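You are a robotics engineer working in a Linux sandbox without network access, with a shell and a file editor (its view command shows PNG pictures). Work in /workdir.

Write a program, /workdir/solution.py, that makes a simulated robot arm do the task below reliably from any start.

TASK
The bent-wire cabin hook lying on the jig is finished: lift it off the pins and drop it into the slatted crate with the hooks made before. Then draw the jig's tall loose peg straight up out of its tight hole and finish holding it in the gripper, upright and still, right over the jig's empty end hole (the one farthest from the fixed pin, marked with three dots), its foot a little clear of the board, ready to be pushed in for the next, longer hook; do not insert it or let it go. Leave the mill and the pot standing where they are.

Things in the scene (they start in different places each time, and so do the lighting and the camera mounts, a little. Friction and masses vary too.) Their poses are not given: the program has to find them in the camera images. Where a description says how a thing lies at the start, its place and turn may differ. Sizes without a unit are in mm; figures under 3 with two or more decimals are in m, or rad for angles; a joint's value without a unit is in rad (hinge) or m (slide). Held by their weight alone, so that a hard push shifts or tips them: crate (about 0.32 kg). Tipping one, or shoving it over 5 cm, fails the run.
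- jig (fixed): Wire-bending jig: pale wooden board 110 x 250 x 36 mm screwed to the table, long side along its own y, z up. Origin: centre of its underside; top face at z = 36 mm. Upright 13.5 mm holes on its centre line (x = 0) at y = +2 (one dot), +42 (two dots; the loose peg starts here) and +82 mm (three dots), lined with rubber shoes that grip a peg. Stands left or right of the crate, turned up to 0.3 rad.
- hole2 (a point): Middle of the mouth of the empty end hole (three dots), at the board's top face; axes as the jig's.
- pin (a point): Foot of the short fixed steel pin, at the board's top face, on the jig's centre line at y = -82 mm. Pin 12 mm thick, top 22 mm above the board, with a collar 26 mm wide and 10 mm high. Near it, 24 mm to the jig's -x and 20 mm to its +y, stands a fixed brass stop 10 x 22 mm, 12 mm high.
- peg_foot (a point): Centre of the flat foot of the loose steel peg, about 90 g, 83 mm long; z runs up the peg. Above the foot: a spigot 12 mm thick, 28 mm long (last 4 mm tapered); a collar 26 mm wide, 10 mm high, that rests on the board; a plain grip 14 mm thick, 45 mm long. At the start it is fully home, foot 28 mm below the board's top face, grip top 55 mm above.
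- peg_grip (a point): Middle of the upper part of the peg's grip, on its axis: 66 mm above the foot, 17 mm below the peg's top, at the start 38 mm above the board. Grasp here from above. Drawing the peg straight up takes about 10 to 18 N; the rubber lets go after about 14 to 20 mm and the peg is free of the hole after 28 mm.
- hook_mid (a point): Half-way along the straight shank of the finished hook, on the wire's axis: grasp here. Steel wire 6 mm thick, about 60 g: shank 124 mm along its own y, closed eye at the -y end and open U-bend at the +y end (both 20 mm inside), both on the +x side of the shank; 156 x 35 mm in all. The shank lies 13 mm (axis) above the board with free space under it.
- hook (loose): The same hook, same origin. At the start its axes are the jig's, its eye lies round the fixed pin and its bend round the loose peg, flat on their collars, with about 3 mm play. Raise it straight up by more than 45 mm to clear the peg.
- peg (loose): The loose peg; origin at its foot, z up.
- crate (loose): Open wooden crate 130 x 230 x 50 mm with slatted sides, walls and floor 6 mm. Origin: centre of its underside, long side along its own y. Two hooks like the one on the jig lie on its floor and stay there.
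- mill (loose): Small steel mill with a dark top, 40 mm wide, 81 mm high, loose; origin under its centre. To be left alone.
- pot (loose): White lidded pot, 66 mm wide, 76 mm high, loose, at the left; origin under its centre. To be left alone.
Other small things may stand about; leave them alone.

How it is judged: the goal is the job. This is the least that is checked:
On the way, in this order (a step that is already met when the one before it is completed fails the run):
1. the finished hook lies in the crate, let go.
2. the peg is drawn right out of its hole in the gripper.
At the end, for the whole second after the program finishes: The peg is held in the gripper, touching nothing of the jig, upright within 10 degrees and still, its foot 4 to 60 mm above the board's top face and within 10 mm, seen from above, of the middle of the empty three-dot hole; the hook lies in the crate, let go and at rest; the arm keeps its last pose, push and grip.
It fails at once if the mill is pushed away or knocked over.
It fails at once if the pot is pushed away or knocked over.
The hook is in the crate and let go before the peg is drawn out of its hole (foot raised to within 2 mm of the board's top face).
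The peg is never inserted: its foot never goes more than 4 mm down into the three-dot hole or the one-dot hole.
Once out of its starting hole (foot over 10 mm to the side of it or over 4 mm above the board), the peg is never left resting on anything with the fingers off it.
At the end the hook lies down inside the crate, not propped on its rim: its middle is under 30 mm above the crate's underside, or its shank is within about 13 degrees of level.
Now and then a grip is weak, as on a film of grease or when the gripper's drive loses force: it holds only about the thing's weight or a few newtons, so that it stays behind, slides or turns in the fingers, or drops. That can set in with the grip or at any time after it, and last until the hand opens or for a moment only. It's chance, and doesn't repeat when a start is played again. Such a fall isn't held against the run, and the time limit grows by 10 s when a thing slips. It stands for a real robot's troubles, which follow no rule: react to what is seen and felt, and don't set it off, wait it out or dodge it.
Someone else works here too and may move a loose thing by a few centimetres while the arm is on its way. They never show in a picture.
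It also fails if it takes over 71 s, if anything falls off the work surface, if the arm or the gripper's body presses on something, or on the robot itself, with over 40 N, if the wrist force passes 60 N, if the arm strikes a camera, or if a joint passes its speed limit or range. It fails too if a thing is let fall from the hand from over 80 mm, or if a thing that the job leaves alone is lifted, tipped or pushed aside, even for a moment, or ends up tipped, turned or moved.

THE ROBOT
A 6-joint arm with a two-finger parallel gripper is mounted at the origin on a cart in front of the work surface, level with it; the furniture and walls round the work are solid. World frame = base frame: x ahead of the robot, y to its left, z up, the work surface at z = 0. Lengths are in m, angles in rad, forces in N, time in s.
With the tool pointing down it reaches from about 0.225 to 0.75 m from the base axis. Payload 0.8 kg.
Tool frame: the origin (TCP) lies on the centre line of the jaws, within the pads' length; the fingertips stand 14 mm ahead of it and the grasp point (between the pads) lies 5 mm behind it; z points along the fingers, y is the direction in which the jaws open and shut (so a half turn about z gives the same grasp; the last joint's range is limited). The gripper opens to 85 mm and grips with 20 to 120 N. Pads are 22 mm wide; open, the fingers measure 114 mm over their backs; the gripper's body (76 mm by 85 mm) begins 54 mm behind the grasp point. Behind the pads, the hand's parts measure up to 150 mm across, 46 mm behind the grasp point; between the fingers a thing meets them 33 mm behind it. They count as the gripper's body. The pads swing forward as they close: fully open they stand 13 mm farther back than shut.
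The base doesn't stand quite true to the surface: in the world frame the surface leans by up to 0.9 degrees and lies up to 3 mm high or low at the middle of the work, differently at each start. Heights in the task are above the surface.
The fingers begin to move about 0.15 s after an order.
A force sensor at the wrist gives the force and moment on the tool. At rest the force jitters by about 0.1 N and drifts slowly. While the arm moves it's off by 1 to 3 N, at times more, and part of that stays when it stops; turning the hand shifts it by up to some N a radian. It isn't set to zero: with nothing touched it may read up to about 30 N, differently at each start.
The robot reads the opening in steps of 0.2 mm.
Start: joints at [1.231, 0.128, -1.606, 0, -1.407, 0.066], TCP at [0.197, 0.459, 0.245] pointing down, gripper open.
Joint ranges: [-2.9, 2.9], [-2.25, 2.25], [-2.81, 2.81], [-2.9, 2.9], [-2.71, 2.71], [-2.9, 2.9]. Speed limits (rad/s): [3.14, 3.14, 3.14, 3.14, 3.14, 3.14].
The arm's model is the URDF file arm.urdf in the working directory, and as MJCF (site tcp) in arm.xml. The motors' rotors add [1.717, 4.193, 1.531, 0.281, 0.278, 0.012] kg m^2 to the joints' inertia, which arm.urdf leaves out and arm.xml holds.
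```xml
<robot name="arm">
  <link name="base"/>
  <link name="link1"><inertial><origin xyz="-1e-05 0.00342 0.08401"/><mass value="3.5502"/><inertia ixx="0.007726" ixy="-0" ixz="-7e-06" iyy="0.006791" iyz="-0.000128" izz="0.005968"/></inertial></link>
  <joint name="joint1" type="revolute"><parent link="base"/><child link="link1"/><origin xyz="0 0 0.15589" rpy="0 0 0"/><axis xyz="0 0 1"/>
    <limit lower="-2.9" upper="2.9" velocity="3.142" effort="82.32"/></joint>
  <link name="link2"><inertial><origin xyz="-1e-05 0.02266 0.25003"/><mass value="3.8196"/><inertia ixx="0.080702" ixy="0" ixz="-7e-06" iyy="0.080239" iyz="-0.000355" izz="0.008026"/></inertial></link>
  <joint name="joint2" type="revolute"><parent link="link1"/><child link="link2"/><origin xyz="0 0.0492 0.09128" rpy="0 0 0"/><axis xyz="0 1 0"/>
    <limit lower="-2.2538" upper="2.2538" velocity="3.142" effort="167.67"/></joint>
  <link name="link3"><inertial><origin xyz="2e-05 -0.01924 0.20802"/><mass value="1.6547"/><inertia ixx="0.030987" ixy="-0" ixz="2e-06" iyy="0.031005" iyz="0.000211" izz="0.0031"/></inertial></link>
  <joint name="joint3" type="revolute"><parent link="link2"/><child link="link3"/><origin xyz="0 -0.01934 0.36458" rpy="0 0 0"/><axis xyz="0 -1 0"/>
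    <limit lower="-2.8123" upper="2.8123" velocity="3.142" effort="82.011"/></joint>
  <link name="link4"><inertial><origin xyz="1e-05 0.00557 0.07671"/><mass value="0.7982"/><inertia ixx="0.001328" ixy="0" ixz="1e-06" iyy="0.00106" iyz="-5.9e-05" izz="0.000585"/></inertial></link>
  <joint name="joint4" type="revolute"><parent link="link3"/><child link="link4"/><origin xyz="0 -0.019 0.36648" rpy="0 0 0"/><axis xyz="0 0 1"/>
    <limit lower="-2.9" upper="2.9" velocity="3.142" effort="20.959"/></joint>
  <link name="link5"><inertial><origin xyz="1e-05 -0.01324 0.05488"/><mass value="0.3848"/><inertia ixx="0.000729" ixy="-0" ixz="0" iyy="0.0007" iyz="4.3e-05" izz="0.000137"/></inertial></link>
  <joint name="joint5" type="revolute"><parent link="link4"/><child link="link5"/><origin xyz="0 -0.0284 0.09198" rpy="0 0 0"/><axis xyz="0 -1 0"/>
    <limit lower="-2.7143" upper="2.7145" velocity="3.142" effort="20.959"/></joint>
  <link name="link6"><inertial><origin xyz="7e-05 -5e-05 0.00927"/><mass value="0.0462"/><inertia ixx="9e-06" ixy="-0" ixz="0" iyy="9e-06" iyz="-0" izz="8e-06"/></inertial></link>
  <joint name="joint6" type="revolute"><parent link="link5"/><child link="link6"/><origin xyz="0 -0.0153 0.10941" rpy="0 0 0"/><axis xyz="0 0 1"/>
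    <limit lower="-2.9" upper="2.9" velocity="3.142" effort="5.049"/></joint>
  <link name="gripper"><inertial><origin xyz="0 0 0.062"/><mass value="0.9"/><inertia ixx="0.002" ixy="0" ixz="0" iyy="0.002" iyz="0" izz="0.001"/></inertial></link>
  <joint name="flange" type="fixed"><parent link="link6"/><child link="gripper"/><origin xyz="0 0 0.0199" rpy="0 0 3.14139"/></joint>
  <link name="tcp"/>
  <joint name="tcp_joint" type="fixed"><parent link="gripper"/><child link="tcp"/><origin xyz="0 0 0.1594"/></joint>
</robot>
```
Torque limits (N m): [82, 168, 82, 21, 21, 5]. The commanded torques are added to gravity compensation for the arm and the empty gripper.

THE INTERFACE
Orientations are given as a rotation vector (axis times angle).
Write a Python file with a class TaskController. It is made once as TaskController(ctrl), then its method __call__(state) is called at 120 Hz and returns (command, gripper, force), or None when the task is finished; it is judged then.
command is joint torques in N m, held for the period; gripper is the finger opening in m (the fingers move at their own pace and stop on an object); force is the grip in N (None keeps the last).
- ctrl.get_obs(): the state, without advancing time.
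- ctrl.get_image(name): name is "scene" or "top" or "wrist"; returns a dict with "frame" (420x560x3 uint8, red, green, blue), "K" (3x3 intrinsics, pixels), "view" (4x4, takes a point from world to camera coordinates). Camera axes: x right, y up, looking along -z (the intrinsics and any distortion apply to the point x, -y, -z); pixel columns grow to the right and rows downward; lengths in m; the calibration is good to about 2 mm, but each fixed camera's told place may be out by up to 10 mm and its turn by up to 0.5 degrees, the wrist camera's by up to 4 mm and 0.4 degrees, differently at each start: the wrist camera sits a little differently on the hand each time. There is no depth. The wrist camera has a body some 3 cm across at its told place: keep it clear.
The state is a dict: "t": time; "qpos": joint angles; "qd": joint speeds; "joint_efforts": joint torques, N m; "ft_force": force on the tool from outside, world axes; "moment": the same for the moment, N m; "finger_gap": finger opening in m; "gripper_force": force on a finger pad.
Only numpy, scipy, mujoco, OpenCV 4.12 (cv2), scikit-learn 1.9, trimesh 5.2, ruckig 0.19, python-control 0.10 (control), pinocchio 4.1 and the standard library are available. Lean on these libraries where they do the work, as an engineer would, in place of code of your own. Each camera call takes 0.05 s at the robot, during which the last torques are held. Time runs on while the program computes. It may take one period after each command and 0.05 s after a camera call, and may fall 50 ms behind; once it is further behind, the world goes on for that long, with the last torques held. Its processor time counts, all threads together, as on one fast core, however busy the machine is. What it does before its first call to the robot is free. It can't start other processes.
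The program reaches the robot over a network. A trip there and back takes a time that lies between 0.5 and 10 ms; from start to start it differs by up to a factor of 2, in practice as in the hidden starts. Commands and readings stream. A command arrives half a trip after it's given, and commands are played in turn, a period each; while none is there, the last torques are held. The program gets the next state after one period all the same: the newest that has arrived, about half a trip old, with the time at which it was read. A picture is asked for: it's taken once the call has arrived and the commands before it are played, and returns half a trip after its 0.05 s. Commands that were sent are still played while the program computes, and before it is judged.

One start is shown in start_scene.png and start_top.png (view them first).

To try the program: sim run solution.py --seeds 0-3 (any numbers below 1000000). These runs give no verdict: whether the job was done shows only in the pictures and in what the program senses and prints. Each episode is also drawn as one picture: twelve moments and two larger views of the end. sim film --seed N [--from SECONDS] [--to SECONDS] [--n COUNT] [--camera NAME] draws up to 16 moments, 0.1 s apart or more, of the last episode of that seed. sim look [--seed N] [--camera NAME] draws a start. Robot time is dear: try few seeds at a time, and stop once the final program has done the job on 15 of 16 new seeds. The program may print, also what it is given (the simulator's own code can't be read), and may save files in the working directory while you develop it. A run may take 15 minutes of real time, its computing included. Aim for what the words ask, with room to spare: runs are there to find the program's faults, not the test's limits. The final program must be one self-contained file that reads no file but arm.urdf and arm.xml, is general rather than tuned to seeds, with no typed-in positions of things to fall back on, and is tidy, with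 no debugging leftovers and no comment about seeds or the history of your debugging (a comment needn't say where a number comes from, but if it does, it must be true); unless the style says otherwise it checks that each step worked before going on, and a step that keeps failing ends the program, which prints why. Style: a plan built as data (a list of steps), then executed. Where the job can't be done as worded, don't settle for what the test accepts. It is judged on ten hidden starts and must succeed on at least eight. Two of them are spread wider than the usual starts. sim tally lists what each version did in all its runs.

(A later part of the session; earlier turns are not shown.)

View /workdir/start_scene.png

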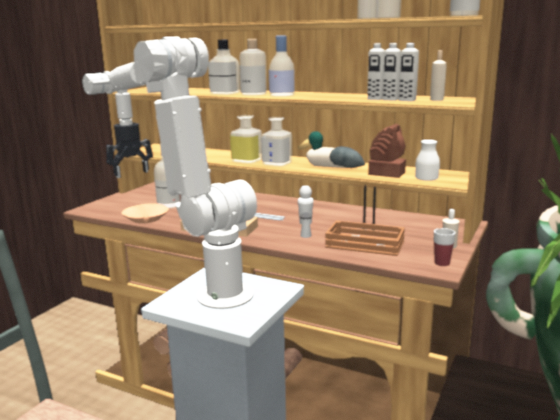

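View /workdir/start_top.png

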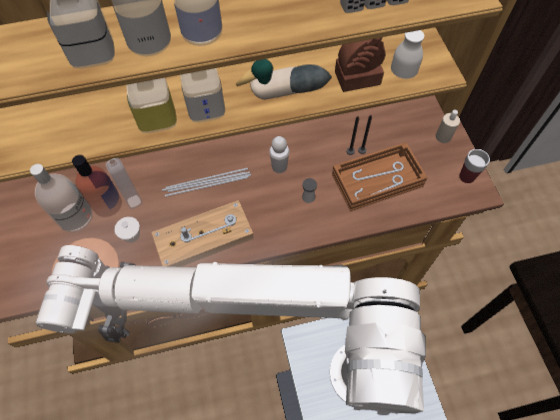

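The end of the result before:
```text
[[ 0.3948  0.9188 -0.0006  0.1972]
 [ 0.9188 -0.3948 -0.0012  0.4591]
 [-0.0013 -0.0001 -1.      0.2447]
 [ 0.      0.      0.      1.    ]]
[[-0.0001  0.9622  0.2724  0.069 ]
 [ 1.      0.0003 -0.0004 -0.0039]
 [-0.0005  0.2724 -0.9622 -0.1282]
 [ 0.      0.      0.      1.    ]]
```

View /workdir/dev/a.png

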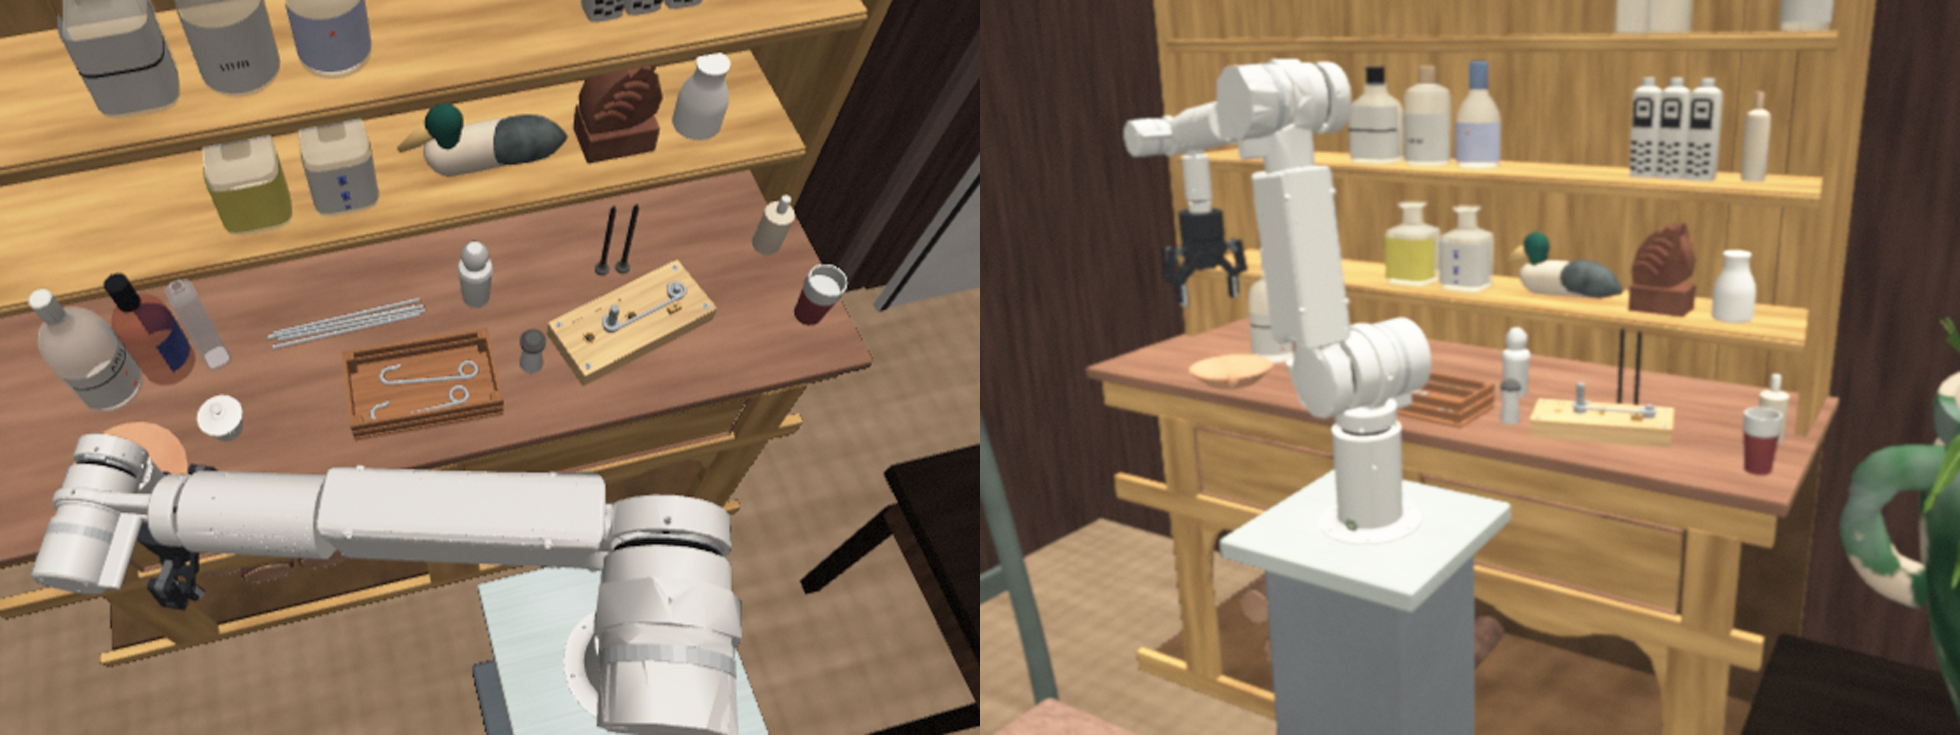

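```bash
cd /workdir; cat > dev/m3.py <<'E'
import pickle,glob,cv2,numpy as np
np.set_printoptions(precision=3,suppress=True)
fs=sorted(glob.glob('dev/probe_*.pkl'))
d=pickle.load(open(fs[0],'rb'))
def ray(c,u,v):
    T=np.linalg.inv(c['view']);K=c['K'];r=T[:3,:3]@np.array([(u-K[0,2])/K[0,0],-(v-K[1,2])/K[1,1],-1]);return T[:3,3],r/np.linalg.norm(r)
def tri(a,b):
    A=0;B=0
    for o,r in(ray(d['top'],a[0]/1.75,a[1]/1.75),ray(d['scene'],(b[0]-980)/1.75,b[1]/1.75)):
        M=np.eye(3)-np.outer(r,r);A=A+M;B=B+M@o
    return np.linalg.solve(A,B)
for n,a,b in[('shelf1',(803,146),(1803,334)),('shelf2',(866,12),(1818,188)),('post',(613,207),(1623,329)),('post2',(636,205),(1638,331)),('shaker',(475,245),(1516,328)),('cup',(824,283),(1762,415)),('tablecorner',(872,357),(1789,503)),('oil',(785,198),(1776,376))]:
    print(n,tri(a,b))
c=d['top']
for f in fs:
    c=pickle.load(open(f,'rb'))['top']
    s=.002;X,Y=np.meshgrid(np.arange(.3,.65,s),np.arange(-.52,.52,s),indexing='ij')
    P=np.stack([X,Y,X*0+.036,X*0+1],-1)@c['view'].T
    u=c['K'][0,0]*P[...,0]/-P[...,2]+c['K'][0,2]; v=c['K'][1,1]*-P[...,1]/-P[...,2]+c['K'][1,2]
    im=cv2.remap(c['frame'],u.astype('f'),v.astype('f'),cv2.INTER_LINEAR)
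    f_=np.log(im.astype('f')+4)
    ch=[f_[...,1],f_[...,0]-f_[...,2],f_[...,1]-f_[...,2],f_[...,0]-f_[...,1]]
    row=np.hstack([im[...,::-1]]+[cv2.cvtColor(np.clip(128+200*(x-np.median(x)),0,255).astype('uint8'),cv2.COLOR_GRAY2BGR) for x in (ch[0],ch[1],ch[2])])
    rows=row if f==fs[0] else np.vstack([rows,row])
cv2.imwrite('dev/a.png',rows)
E
python dev/m3.py
```

View /workdir/dev/a.png

```text
shelf1 [ 0.644 -0.485  0.18 ]
shelf2 [ 0.642 -0.486  0.434]
post [ 0.616 -0.166  0.159]
post2 [ 0.608 -0.199  0.162]
shaker [0.613 0.054 0.137]
cup [ 0.446 -0.462  0.093]
tablecorner [ 0.347 -0.533 -0.005]
oil [ 0.599 -0.455  0.113]
```

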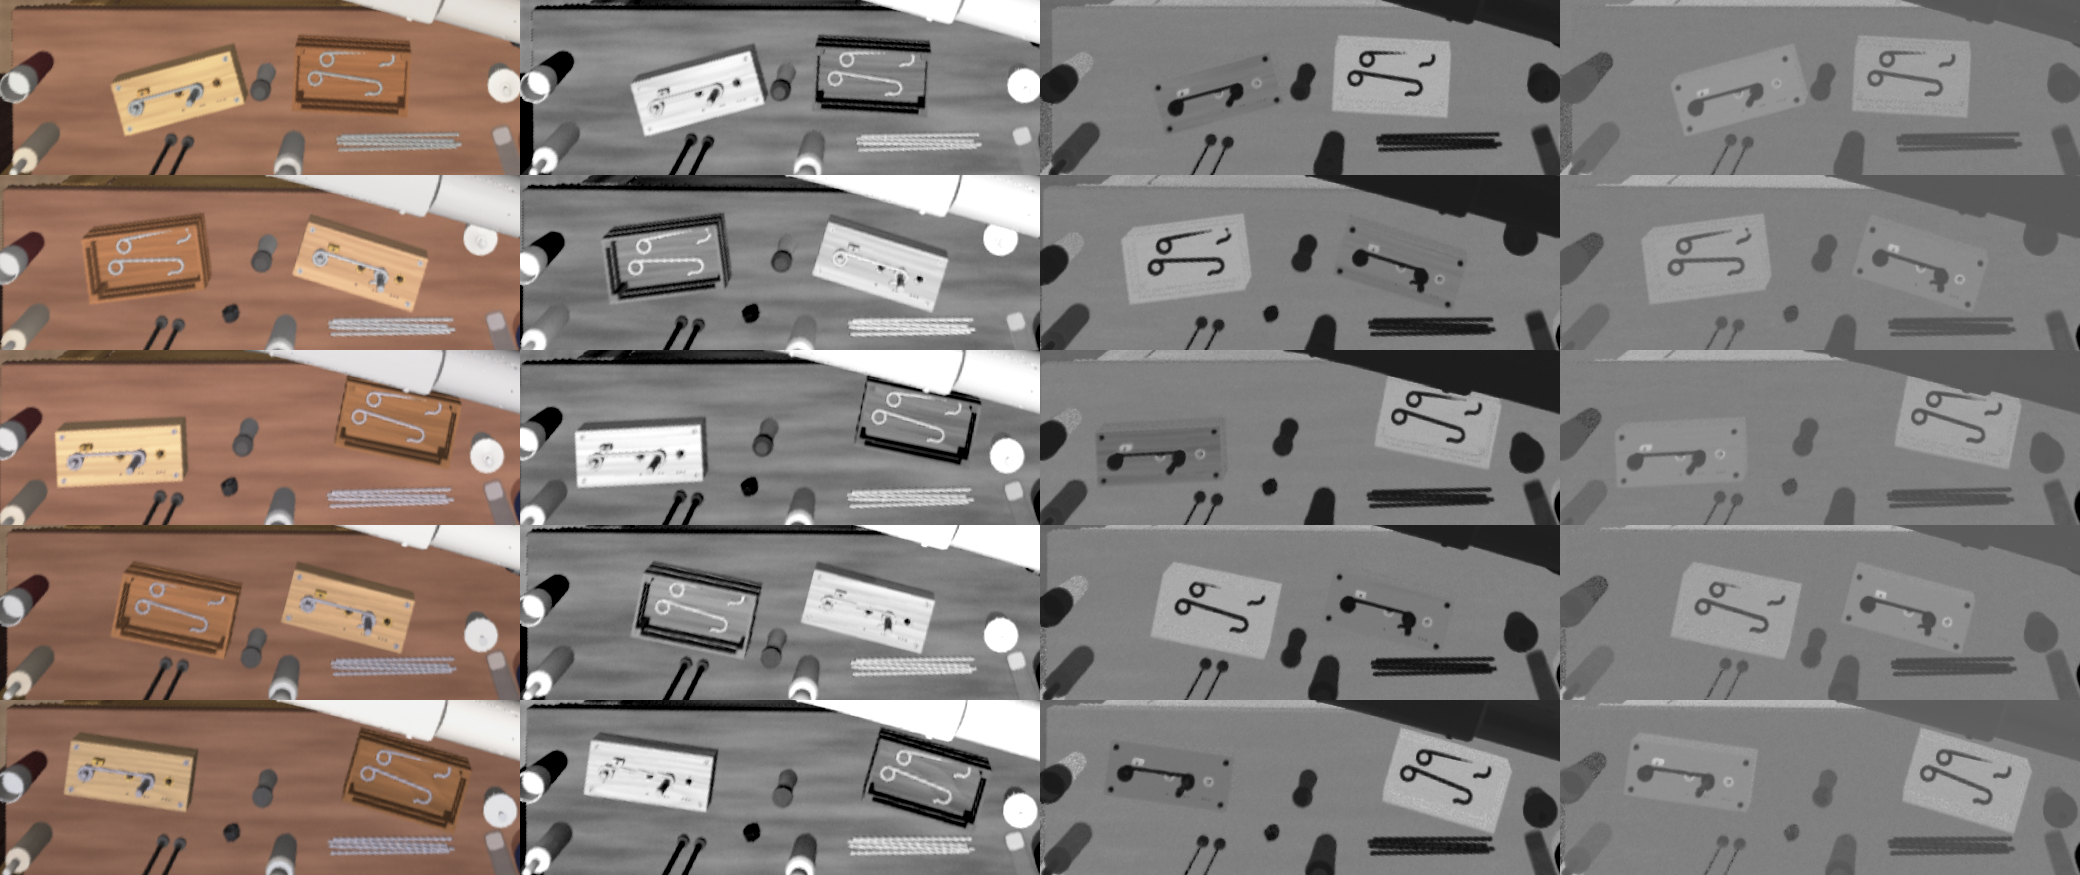

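```bash
cd /workdir; cat > dev/core.py <<'E'
import os
import cv2, mujoco, numpy as np
from ruckig import InputParameter, Ruckig, Synchronization, Trajectory
from scipy.spatial.transform import Rotation
cv2.setNumThreads(1)
DT=1/120
DOWN=np.array([[0,1,0],[1,0,0],[0,0,-1.]])
def tool_rotation(pose):
    return Rotation.from_euler("ZXY",pose[3:]).as_matrix()@DOWN
class Arm:
    OMEGA=np.array([18,18,18,20,20,30.])
    def __init__(s,st):
        s.model=mujoco.MjModel.from_xml_path('arm.xml');s.data=mujoco.MjData(s.model)
        s.state=st; s.q_ref=np.array(st['qpos'],float); s.qd_ref=np.zeros(6)
        p,R=s.fk(s.q_ref)
        s.pose=np.r_[p,Rotation.from_matrix(R@DOWN.T).as_euler("ZXY")]
        s.integral=np.zeros(6); s.opening=.085; s.grip=None; s.t_last=st['t']; s.log=[]
    def fk(s,q):
        s.data.qpos[:]=q; mujoco.mj_kinematics(s.model,s.data)
        return s.data.site_xpos[0].copy(),s.data.site_xmat[0].reshape(3,3).copy()
    def jac(s):
        J=np.zeros((6,6)); mujoco.mj_comPos(s.model,s.data); mujoco.mj_jacSite(s.model,s.data,J[:3],J[3:],0); return J
    def ik(s,pose,q,n=2):
        Rg=tool_rotation(pose)
        for _ in range(n):
            p,R=s.fk(q); J=s.jac()
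            e=np.r_[pose[:3]-p,Rotation.from_matrix(Rg@R.T).as_rotvec()]
            q=q+np.linalg.solve(J.T@J+1e-6*np.eye(6),J.T@e)
        return q
    def torque(s):
        st=s.state; q=s.ik(s.pose,s.q_ref); qd=(q-s.q_ref)/DT; qdd=(qd-s.qd_ref)/DT
        s.q_ref,s.qd_ref=q,qd
        s.data.qpos[:]=st['qpos']; s.data.qvel[:]=qd
        s.model.opt.gravity[:]=0; mujoco.mj_forward(s.model,s.data)
        M=np.zeros((6,6)); mujoco.mj_fullM(s.model,M,s.data.qM) if hasattr(s.data,'qM') else mujoco.mj_fullM(s.model,s.data,M)
        e=q-2*DT*qd-st['qpos']; ed=qd-2*DT*qdd-st['qd']; w=s.OMEGA
        s.integral+=M@(w**3*.2*e)*DT
        tau=M@(qdd+w*w*e+1.7*w*ed)+s.data.qfrc_bias+s.integral
        s.log.append(np.r_[st['t'],q,st['qpos'],st['qd'],tau,st['ft_force'],st['moment'],st['finger_gap'],st['gripper_force'],st['joint_efforts']])
        return tau
    def move(s,goal,v=.4,a=1.2):
        i=InputParameter(6); i.current_position=list(s.pose); i.target_position=list(goal)
        i.max_velocity=[v]*3+[1.8]*3; i.max_acceleration=[a]*3+[5.]*3; i.max_jerk=[a*8]*3+[40.]*3
        i.synchronization=Synchronization.Phase
        tr=Trajectory(6); Ruckig(6).calculate(i,tr)
        for t in np.arange(DT,tr.duration+DT,DT):
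            s.pose=np.array(tr.at_time(min(t,tr.duration))[0]); yield
    def wait(s,T):
        for _ in range(int(T/DT)): yield
def project(c,P):
    P=P@c['view'][:3,:3].T+c['view'][:3,3]; K=c['K']
    return np.stack([K[0,2]-K[0,0]*P[...,0]/P[...,2],K[1,2]+K[1,1]*P[...,1]/P[...,2]],-1)
def coarse(c):
    s=.004;xs=np.arange(.3,.66,s);ys=np.arange(-.56,.56,s);X,Y=np.meshgrid(xs,ys,indexing='ij')
    uv=project(c,np.stack([X,Y,X*0+.03],-1)).astype('f')
    L=np.log(cv2.remap(c['frame'],uv[...,0],uv[...,1],cv2.INTER_LINEAR).astype('f')+4)
    L-=np.median(L[10:-10,30:-30].reshape(-1,3),0)
    rb=L[...,0]-L[...,2];rg=L[...,0]-L[...,1]
    out=[]
    for mask,size in(((L[...,1]>.25)&(rb>-.25)&(rg<-.08),(.11,.25)),((rb>.15)&(rg>-.02),(.145,.235))):
        best=(-9,)
        g=np.arange(-40,41)*s;A,B=np.meshgrid(g,g,indexing='ij')
        for a in np.arange(-.5,.51,.05):
            d=np.maximum(abs(A*np.cos(a)+B*np.sin(a))-size[0]/2,abs(-A*np.sin(a)+B*np.cos(a))-size[1]/2)
            k=(d<0)/(d<0).sum()-.5*((d>0)&(d<.02))/((d>0)&(d<.02)).sum()
            r=cv2.filter2D(mask.astype('f'),-1,k.astype('f'),borderType=cv2.BORDER_CONSTANT)
            i,j=np.unravel_index(r.argmax(),r.shape)
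            if r[i,j]>best[0]:best=(r[i,j],xs[i],ys[j],a)
        out.append(np.array(best))
    return out
E
cat > dev/t1.py <<'E'
import pickle,glob,time,mujoco
print(mujoco.__version__)
from core import *
for f in sorted(glob.glob('dev/probe_*.pkl')):
    d=pickle.load(open(f,'rb'));t=time.time();print(np.round(coarse(d['top']),3).tolist(),time.time()-t)
a=Arm(d['st']);print(a.pose);t=time.time();print(a.torque(),time.time()-t)
for _ in a.move([.45,0,.2,0,0,0]): a.torque()
print(a.q_ref,len(a.log))
E
python dev/t1.py
cp dev/core.py dev/collect.py; cat >> dev/collect.py <<'E'
import pickle
class TaskController:
    def __init__(s,ctrl): s.c=ctrl; s.arm=None; s.ims=[]
    def snap(s,n):
        yield from s.arm.wait(.4)
        c=s.c.get_image('wrist'); c['q']=s.arm.state['qpos']; c['name']=n; s.ims.append(c); yield
    def run(s):
        a=s.arm; top=s.c.get_image('top'); j,c=coarse(top); print(j,c); yield
        for nm,o in(('jig',j),('crate',c)):
            _,x,y,w=o
            for k,(yaw,z,off) in enumerate(((0,.22,-.04),(-np.pi/2,.18,-.03),(-np.pi,.22,-.04))):
                if nm=='crate': yaw=-np.pi-yaw
                yaw+=w
                yield from a.move([x-off*np.sin(yaw),y+off*np.cos(yaw),z,yaw,0,0] if k!=1 else [x+off*1,y,z,yaw,0,0])
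                yield from s.snap(nm)
            if nm=='jig':
                yield from a.move([x,y,.13,yaw,0,0]); yield from s.snap('low')
                a.opening=0.; yield from a.wait(1); yield from s.snap('shut'); a.opening=.085
                yield from a.move([x,y,.22,yaw,0,0])
        pickle.dump(dict(top=top,ims=s.ims,log=np.array(a.log),j=j,c=c),open('/workdir/dev/col_%d.pkl'%(abs(j[2])*1000),'wb'))
    def __call__(s,st):
        if s.arm is None: s.arm=Arm(st); s.g=s.run()
        s.arm.state=st
        try: next(s.g)
        except StopIteration: return None
        return s.arm.torque(),s.arm.opening,s.arm.grip
E
```

```text
3.10.0
[[0.821, 0.488, -0.168, 0.25], [0.792, 0.456, 0.184, -0.05]] 0.20796728134155273
[[0.665, 0.488, 0.2, -0.3], [0.717, 0.472, -0.232, 0.15]] 0.20624113082885742
[[0.833, 0.516, -0.284, 0.05], [0.705, 0.448, 0.276, -0.2]] 0.20955753326416016
[[0.834, 0.476, 0.176, -0.25], [0.786, 0.476, -0.172, -0.2]] 0.18497252464294434
[[0.818, 0.456, -0.268, -0.15], [0.789, 0.464, 0.296, -0.3]] 0.201615571975708
[ 1.97246237e-01  4.59108999e-01  2.44665893e-01 -4.05800456e-01
 -1.30844779e-03  4.15794581e-05]
Traceback (most recent call last):
  File "/workdir/dev/t1.py", line 6, in <module>
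    a=Arm(d['st']);print(a.pose);t=time.time();print(a.torque(),time.time()-t)
                                                     ~~~~~~~~^^
  File "/workdir/dev/core.py", line 35, in torque
    M=np.zeros((6,6)); mujoco.mj_fullM(s.model,M,s.data.qM) if hasattr(s.data,'qM') else mujoco.mj_fullM(s.model,s.data,M)
                       ~~~~~~~~~~~~~~~^^^^^^^^^^^^^^^^^^^^^
TypeError: mj_fullM(): incompatible function arguments. The following argument types are supported:
    1. (m: mujoco._structs.MjModel, d: mujoco._structs.MjData, dst: typing.Annotated[numpy.typing.NDArray[numpy.float64], "[m, n]", "flags.writeable", "flags.c_contiguous"]) -> None

Invoked with: <mujoco._structs.MjModel object at 0x7fede3004130>, array([[0., 0., 0., 0., 0., 0.],
       [0., 0., 0., 0., 0., 0.],
       [0., 0., 0., 0., 0., 0.],
       [0., 0., 0., 0., 0., 0.],
       [0., 0., 0., 0., 0., 0.],
       [0., 0., 0., 0., 0., 0.]]), array([ 2.41645190e+00,  5.44073922e+00, -7.22233438e-02,  2.13738378e+00,
       -5.18075551e-01,  8.22400795e-03,  3.20604938e-01, -2.56782799e-02,
        2.49743855e-02,  9.72194967e-02,  3.15458235e-01, -1.41632610e-03,
        5.23184805e-02,  1.95664646e-02,  6.52080972e-03,  1.31080003e-02,
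       -2.48283919e-07,  1.64800826e-04, -5.32931860e-07, -2.23607119e-07,
       -1.00638253e-03])
```

```bash
cd /workdir; sed -i "s/mujoco.mj_fullM(s.model,M,s.data.qM) if hasattr(s.data,'qM') else //" dev/core.py dev/collect.py; python dev/t1.py | tail -2; sim run dev/collect.py --seeds 0-2; ls dev
```

```text
[ 7.30427105e-02  1.95845568e-02 -1.82276102e+00 -2.40284093e-17
 -1.29924708e+00 -1.49755096e+00] 194
seed 0: ran (15.5 s)
  peaks (forces smoothed over 0.04 s; joint_speed as a share of its limit): {'wrist_N': 1.59, 'joint_speed': 0.6}
  printed:
    [ 0.66531098  0.488       0.2        -0.3       ] [ 0.71669596  0.472      -0.232       0.15      ]
seed 1: ran (16.42 s)
  peaks (forces smoothed over 0.04 s; joint_speed as a share of its limit): {'wrist_N': 1.34, 'joint_speed': 0.61}
  printed:
    [ 0.82067764  0.488      -0.168       0.25      ] [ 0.79188842  0.456       0.184      -0.05      ]
seed 2: ran (15.32 s)
  peaks (forces smoothed over 0.04 s; joint_speed as a share of its limit): {'wrist_N': 1.58, 'joint_speed': 0.6}; upsets: ['crate was moved 19 mm at 11.0 s']
  printed:
    [ 0.8342213  0.484      0.248     -0.25     ] [ 0.7633819  0.468     -0.128     -0.25     ]
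seed 0 drawn, picture: /workdir/pics/film_9_0.png
seed 1 drawn, picture: /workdir/pics/film_9_1.png
seed 2 drawn, picture: /workdir/pics/film_9_2.png
3 run
a.png
b.png
col_167.pkl
col_200.pkl
col_248.pkl
collect.py
core.py
m.py
m2.py
m3.py
probe.py
probe_17992207468.pkl
probe_17992207513.pkl
probe_17992207518.pkl
probe_17992207594.pkl
probe_17992207625.pkl
t1.py
```

```bash
cd /workdir; cat > dev/v.py <<'E'
import pickle,glob,cv2,numpy as np,matplotlib.pyplot as plt
fs=sorted(glob.glob('dev/col_*.pkl'))
rows=[]
for f in fs[:2]:
    d=pickle.load(open(f,'rb')); ims=[c['frame'][...,::-1] for c in d['ims']]
    rows+=[np.hstack(ims[:4]),np.hstack(ims[4:])]
cv2.imwrite('dev/a.png',np.vstack(rows))
fig,ax=plt.subplots(5,1,figsize=(16,14));L=d['log'];t=L[:,0]
ax[0].plot(t,(L[:,1:7]-L[:,7:13]-2/120*np.gradient(L[:,1:7],axis=0)*120)*1e3);ax[0].legend('123456');ax[1].plot(t,L[:,13:19]);ax[2].plot(t,L[:,19:25]);ax[3].plot(t,L[:,25:28]-L[0,25:28]);ax[4].plot(t,L[:,31]*1000);ax[4].plot(t,L[:,32])
for a in ax:a.grid()
plt.tight_layout();plt.savefig('dev/b.png')
print(np.unique(np.round(np.diff(t),4),return_counts=True))
E
python dev/v.py
```

View /workdir/dev/a.png

View /workdir/dev/b.png

```text
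(array([0.0083, 0.0084, 0.0583, 0.0584, 0.0667]), array([1094,  546,    4,    3,    1]))
```

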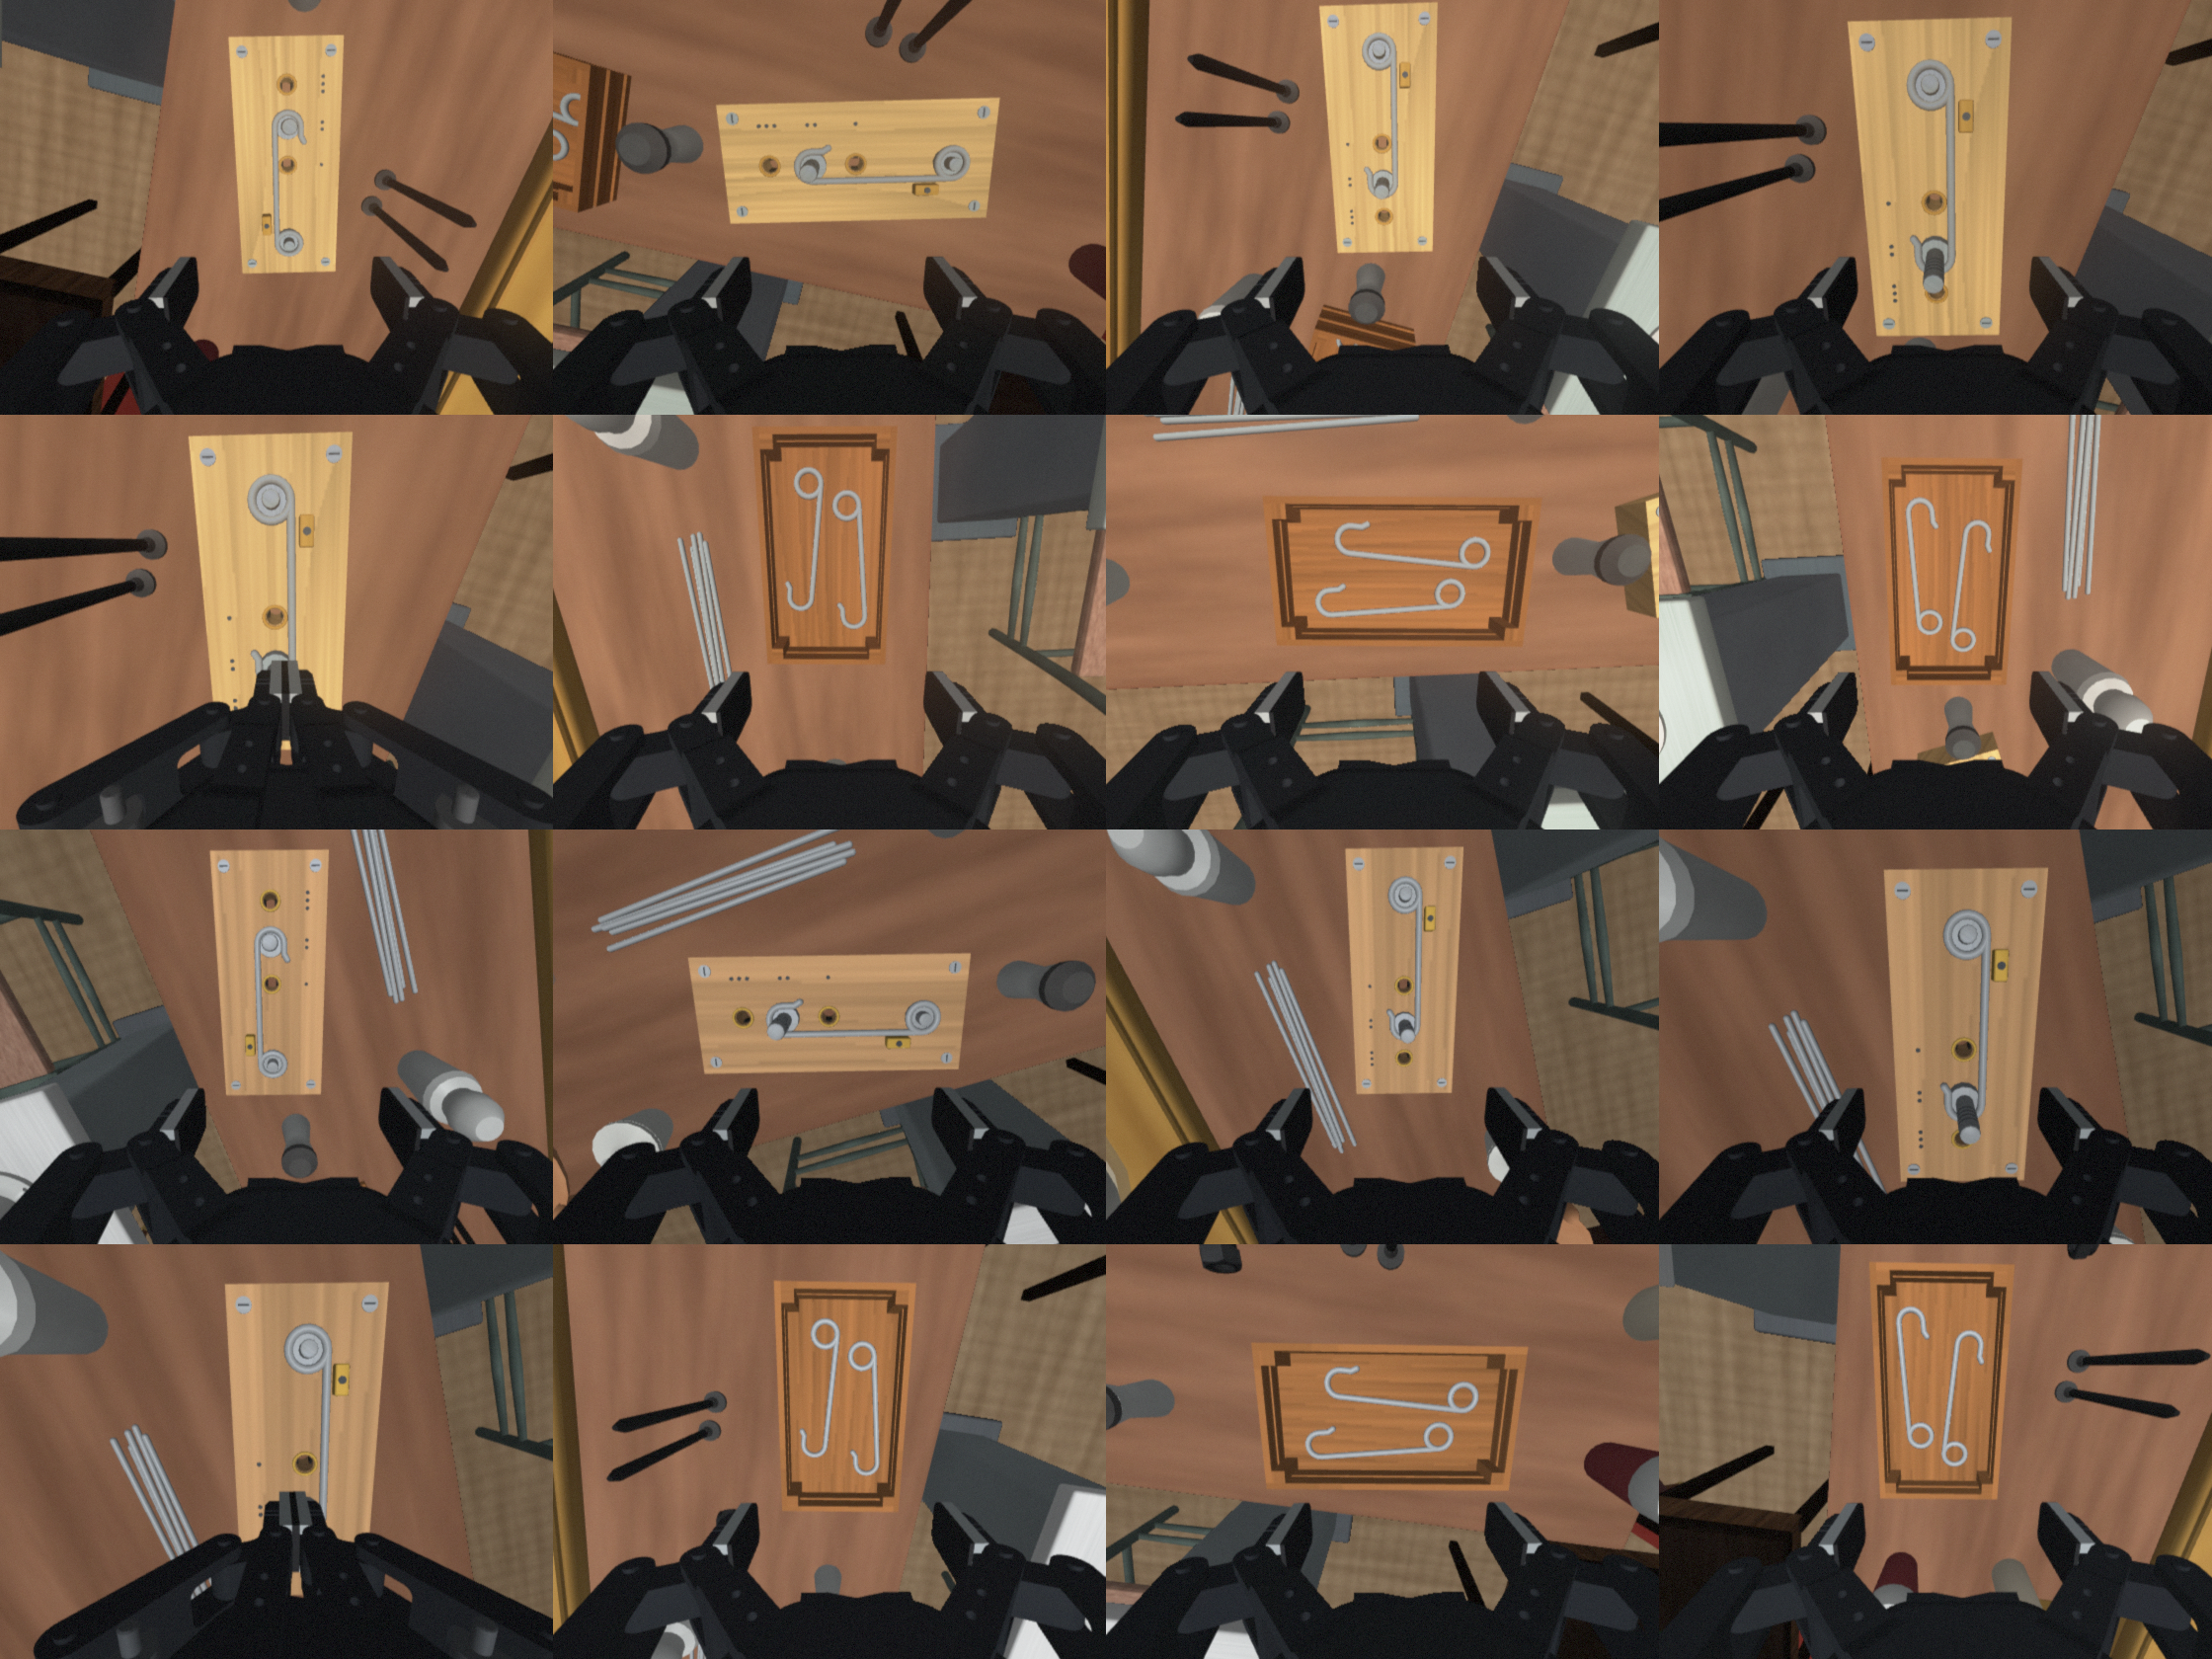

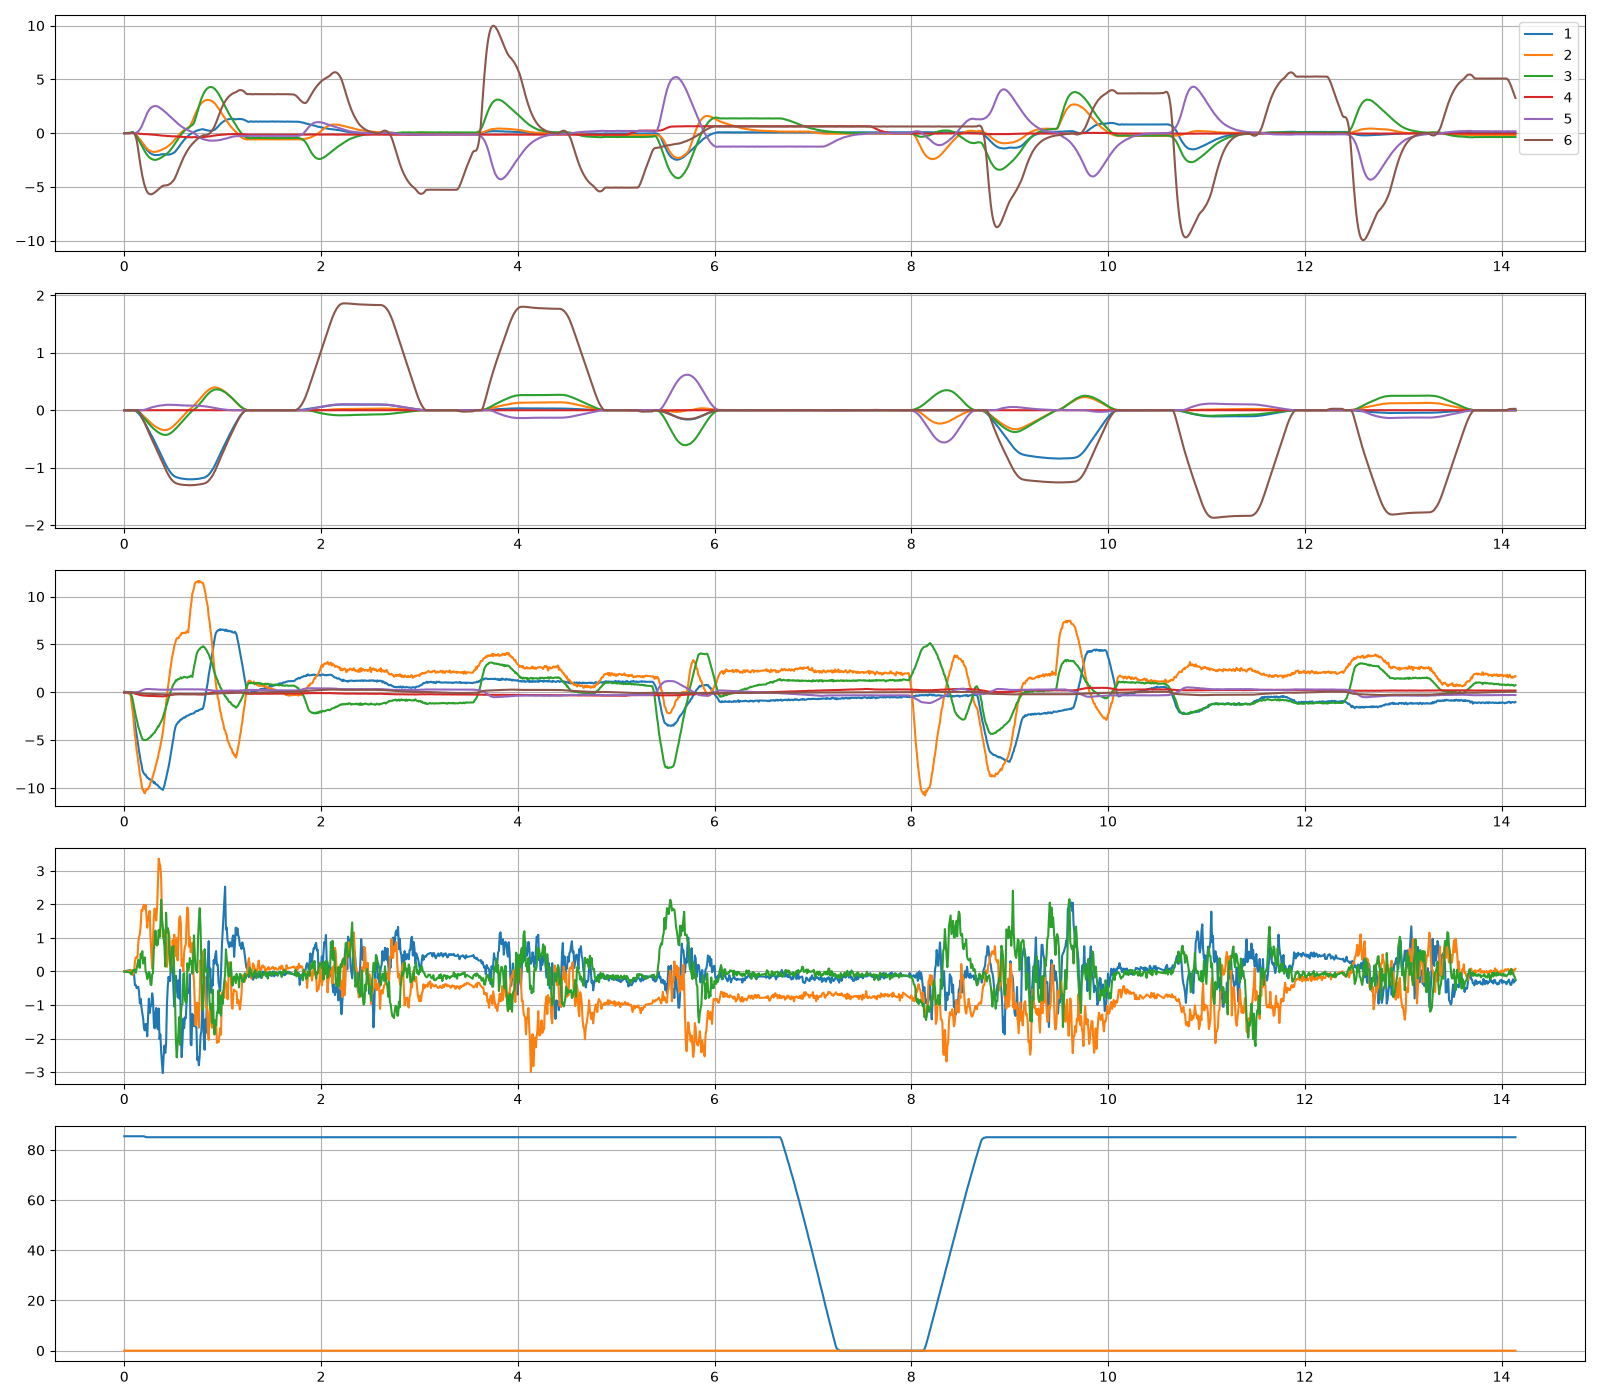

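```bash
cd /workdir; cat > dev/t2.py <<'E'
import pickle,glob,time
from core import *
from scipy.optimize import least_squares
from scipy.ndimage import gaussian_filter1d
np.set_printoptions(precision=3,suppress=True,linewidth=150)
def pose(p):
    T=np.eye(4);T[:3,3]=p[:3];T[:3,:3]=Rotation.from_euler('ZXY',p[3:]).as_matrix();return T
def tf(T,P): return P@T[:3,:3].T+T[:3,3]
def outline(w,l,z):
    P=[];N=[]
    for s in(-1,1):
        for t in np.linspace(-.9,.9,24):P.append([s*w/2,t*l/2,z]);N.append([s,0,0])
        for t in np.linspace(-.85,.85,12):P.append([t*w/2,s*l/2,z]);N.append([0,s,0])
    return np.array(P),np.array(N,float)
P,N=outline(.11,.25,.036)
rows=[]
for f in sorted(glob.glob('dev/col_*.pkl')):
    d=pickle.load(open(f,'rb'));L=d['log']
    a=Arm(dict(qpos=L[0,7:13],t=0));a.model.opt.gravity[:]=0
    qd=gaussian_filter1d(L[:,13:19],2,axis=0);qdd=np.gradient(qd,axis=0)*120;tau=np.roll(gaussian_filter1d(L[:,19:25],2,axis=0),1,0);r=[]
    for i in range(len(L)):
        a.data.qpos[:]=L[i,7:13];a.data.qvel[:]=qd[i];a.data.qacc[:]=qdd[i];mujoco.mj_inverse(a.model,a.data);r.append(tau[i]-a.data.qfrc_inverse)
    r=np.array(r)
    for j in(0,1,2,4,5):
        k=abs(qd[:,j])>.03;print(j,np.linalg.lstsq(np.c_[np.sign(qd[k,j]),qd[k,j],np.ones(k.sum()),qdd[k,j]],r[k,j],rcond=None)[0],end=' ')
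    print()
    for sel in([0,2],[0,1,2,3]):
        ims=[d['ims'][i] for i in sel]
        x=np.r_[d['j'][1:3],0,d['j'][3],0,0,np.zeros(6)];t0=time.time()
        cam=lambda c,x:dict(K=c['K'],view=pose(x[6:])@c['view'])
        for reach in(.025,.006,.003):
            obs=[]
            for c in ims:
                T=pose(x[:6]);s=np.arange(-reach,reach,.0004)
                uv=project(cam(c,x),tf(T,P[:,None]+s[None,:,None]*N[:,None])).astype('f')
                G=cv2.remap(c['frame'][...,1].astype('f'),uv[...,0],uv[...,1],cv2.INTER_LINEAR)
                g=-gaussian_filter1d(G,2,axis=1,order=1)*(G>60);k=g.argmax(1);ok=(g.max(1)>3)&(k>0)&(k<len(s)-1)
                i=np.arange(len(P));e=uv[i,k];tan=project(cam(c,x),tf(T,P+.001*np.cross(N,[0,0,1])))-project(cam(c,x),tf(T,P));n=tan[:,::-1]*[1,-1];n/=np.linalg.norm(n,axis=1)[:,None]
                obs.append((c,P[ok],e[ok],n[ok]))
            def res(x):
                return np.concatenate([((project(cam(c,x),tf(pose(x[:6]),p))-e)*n).sum(1) for c,p,e,n in obs]+[x[[2,4,5]]/[.004,.01,.01],x[6:]/([.0025]*3+[.004]*3)])
            o=least_squares(res,x,loss='soft_l1',f_scale=.5,x_scale=.01,max_nfev=15);x=o.x
        print(x[:3]*1e3,x[3:6],x[6:9]*1e3,x[9:]*1e3,len(o.fun),np.median(abs(o.fun)),time.time()-t0)
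    c=d['ims'][1];s=.00025;Y,X=np.meshgrid(np.arange(-.13,.13,s),np.arange(-.06,.06,s));
    uv=project(cam(c,x),tf(pose(x[:6]),np.stack([X,Y,X*0+.049],-1))).astype('f');im=cv2.remap(c['frame'][...,::-1].copy(),uv[...,0],uv[...,1],cv2.INTER_CUBIC)
    for v in np.arange(-.05,.06,.01):cv2.line(im,(0,int((v+.06)/s)),(1040,int((v+.06)/s)),(0,0,255) if abs(v)<1e-6 else (0,160,0))
    for v in np.arange(-.12,.13,.01):cv2.line(im,(int((v+.13)/s),0),(int((v+.13)/s),480),(0,0,255) if abs(v)<1e-6 else (0,160,0))
    rows.append(im)
    c=d['ims'][6]
cv2.imwrite('dev/a.png',np.vstack(rows))
E
python dev/t2.py
```

View /workdir/dev/a.png

```text
0 [ 1.143  0.905  0.002 -0.031] 1 [ 2.146  2.35  -0.022 -0.051] 2 [ 1.214  1.099  0.001 -0.018] 4 [ 0.312  0.261  0.    -0.002] 5 [ 0.062  0.107 -0.    -0.   ] 
[ 493.549 -166.626    3.484] [0.271 0.005 0.005] [-0.3   13.109  1.994] [0.554 0.105 6.517] 139 0.21826508568933756 0.11682868003845215
[ 496.917 -179.771    0.17 ] [0.271 0.003 0.014] [-1.458 -1.289 -0.188] [ 1.108 -2.353  1.604] 297 0.14126346136721854 0.22908568382263184
0 [ 1.132  0.974  0.009 -0.031] 1 [ 2.1    3.049  0.011 -0.04 ] 2 [ 1.174  1.342 -0.004 -0.019] 4 [ 0.312  0.258  0.001 -0.002] 5 [ 0.062  0.107 -0.    -0.   ] 
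[480.98  201.757  15.763] [-0.289  0.004 -0.226] [-0.168  5.826  2.965] [-0.501  0.768 -3.447] 130 0.10606444161978891 0.12352442741394043
[474.359 202.538   3.732] [-0.289  0.006  0.001] [ 2.767 -2.389  0.394] [ 1.615 -0.174  4.936] 263 0.1555443134303617 0.2451171875
0 [ 1.13   0.989  0.007 -0.031] 1 [ 2.16   2.773  0.001 -0.042] 2 [ 1.178  1.324  0.002 -0.018] 4 [ 0.312  0.258  0.001 -0.002] 5 [ 0.062  0.107 -0.    -0.   ] 
[470.94  251.26    2.749] [-0.248  0.007 -0.003] [ 2.136 14.165  1.709] [ 0.036  0.43  -0.218] 130 0.11807650302234461 0.12688589096069336
[469.653 246.332   0.055] [-0.247  0.011 -0.   ] [ 0.605 -3.002 -0.313] [-1.935 -0.454 -4.985] 297 0.1848496897696918 0.2160511016845703
```

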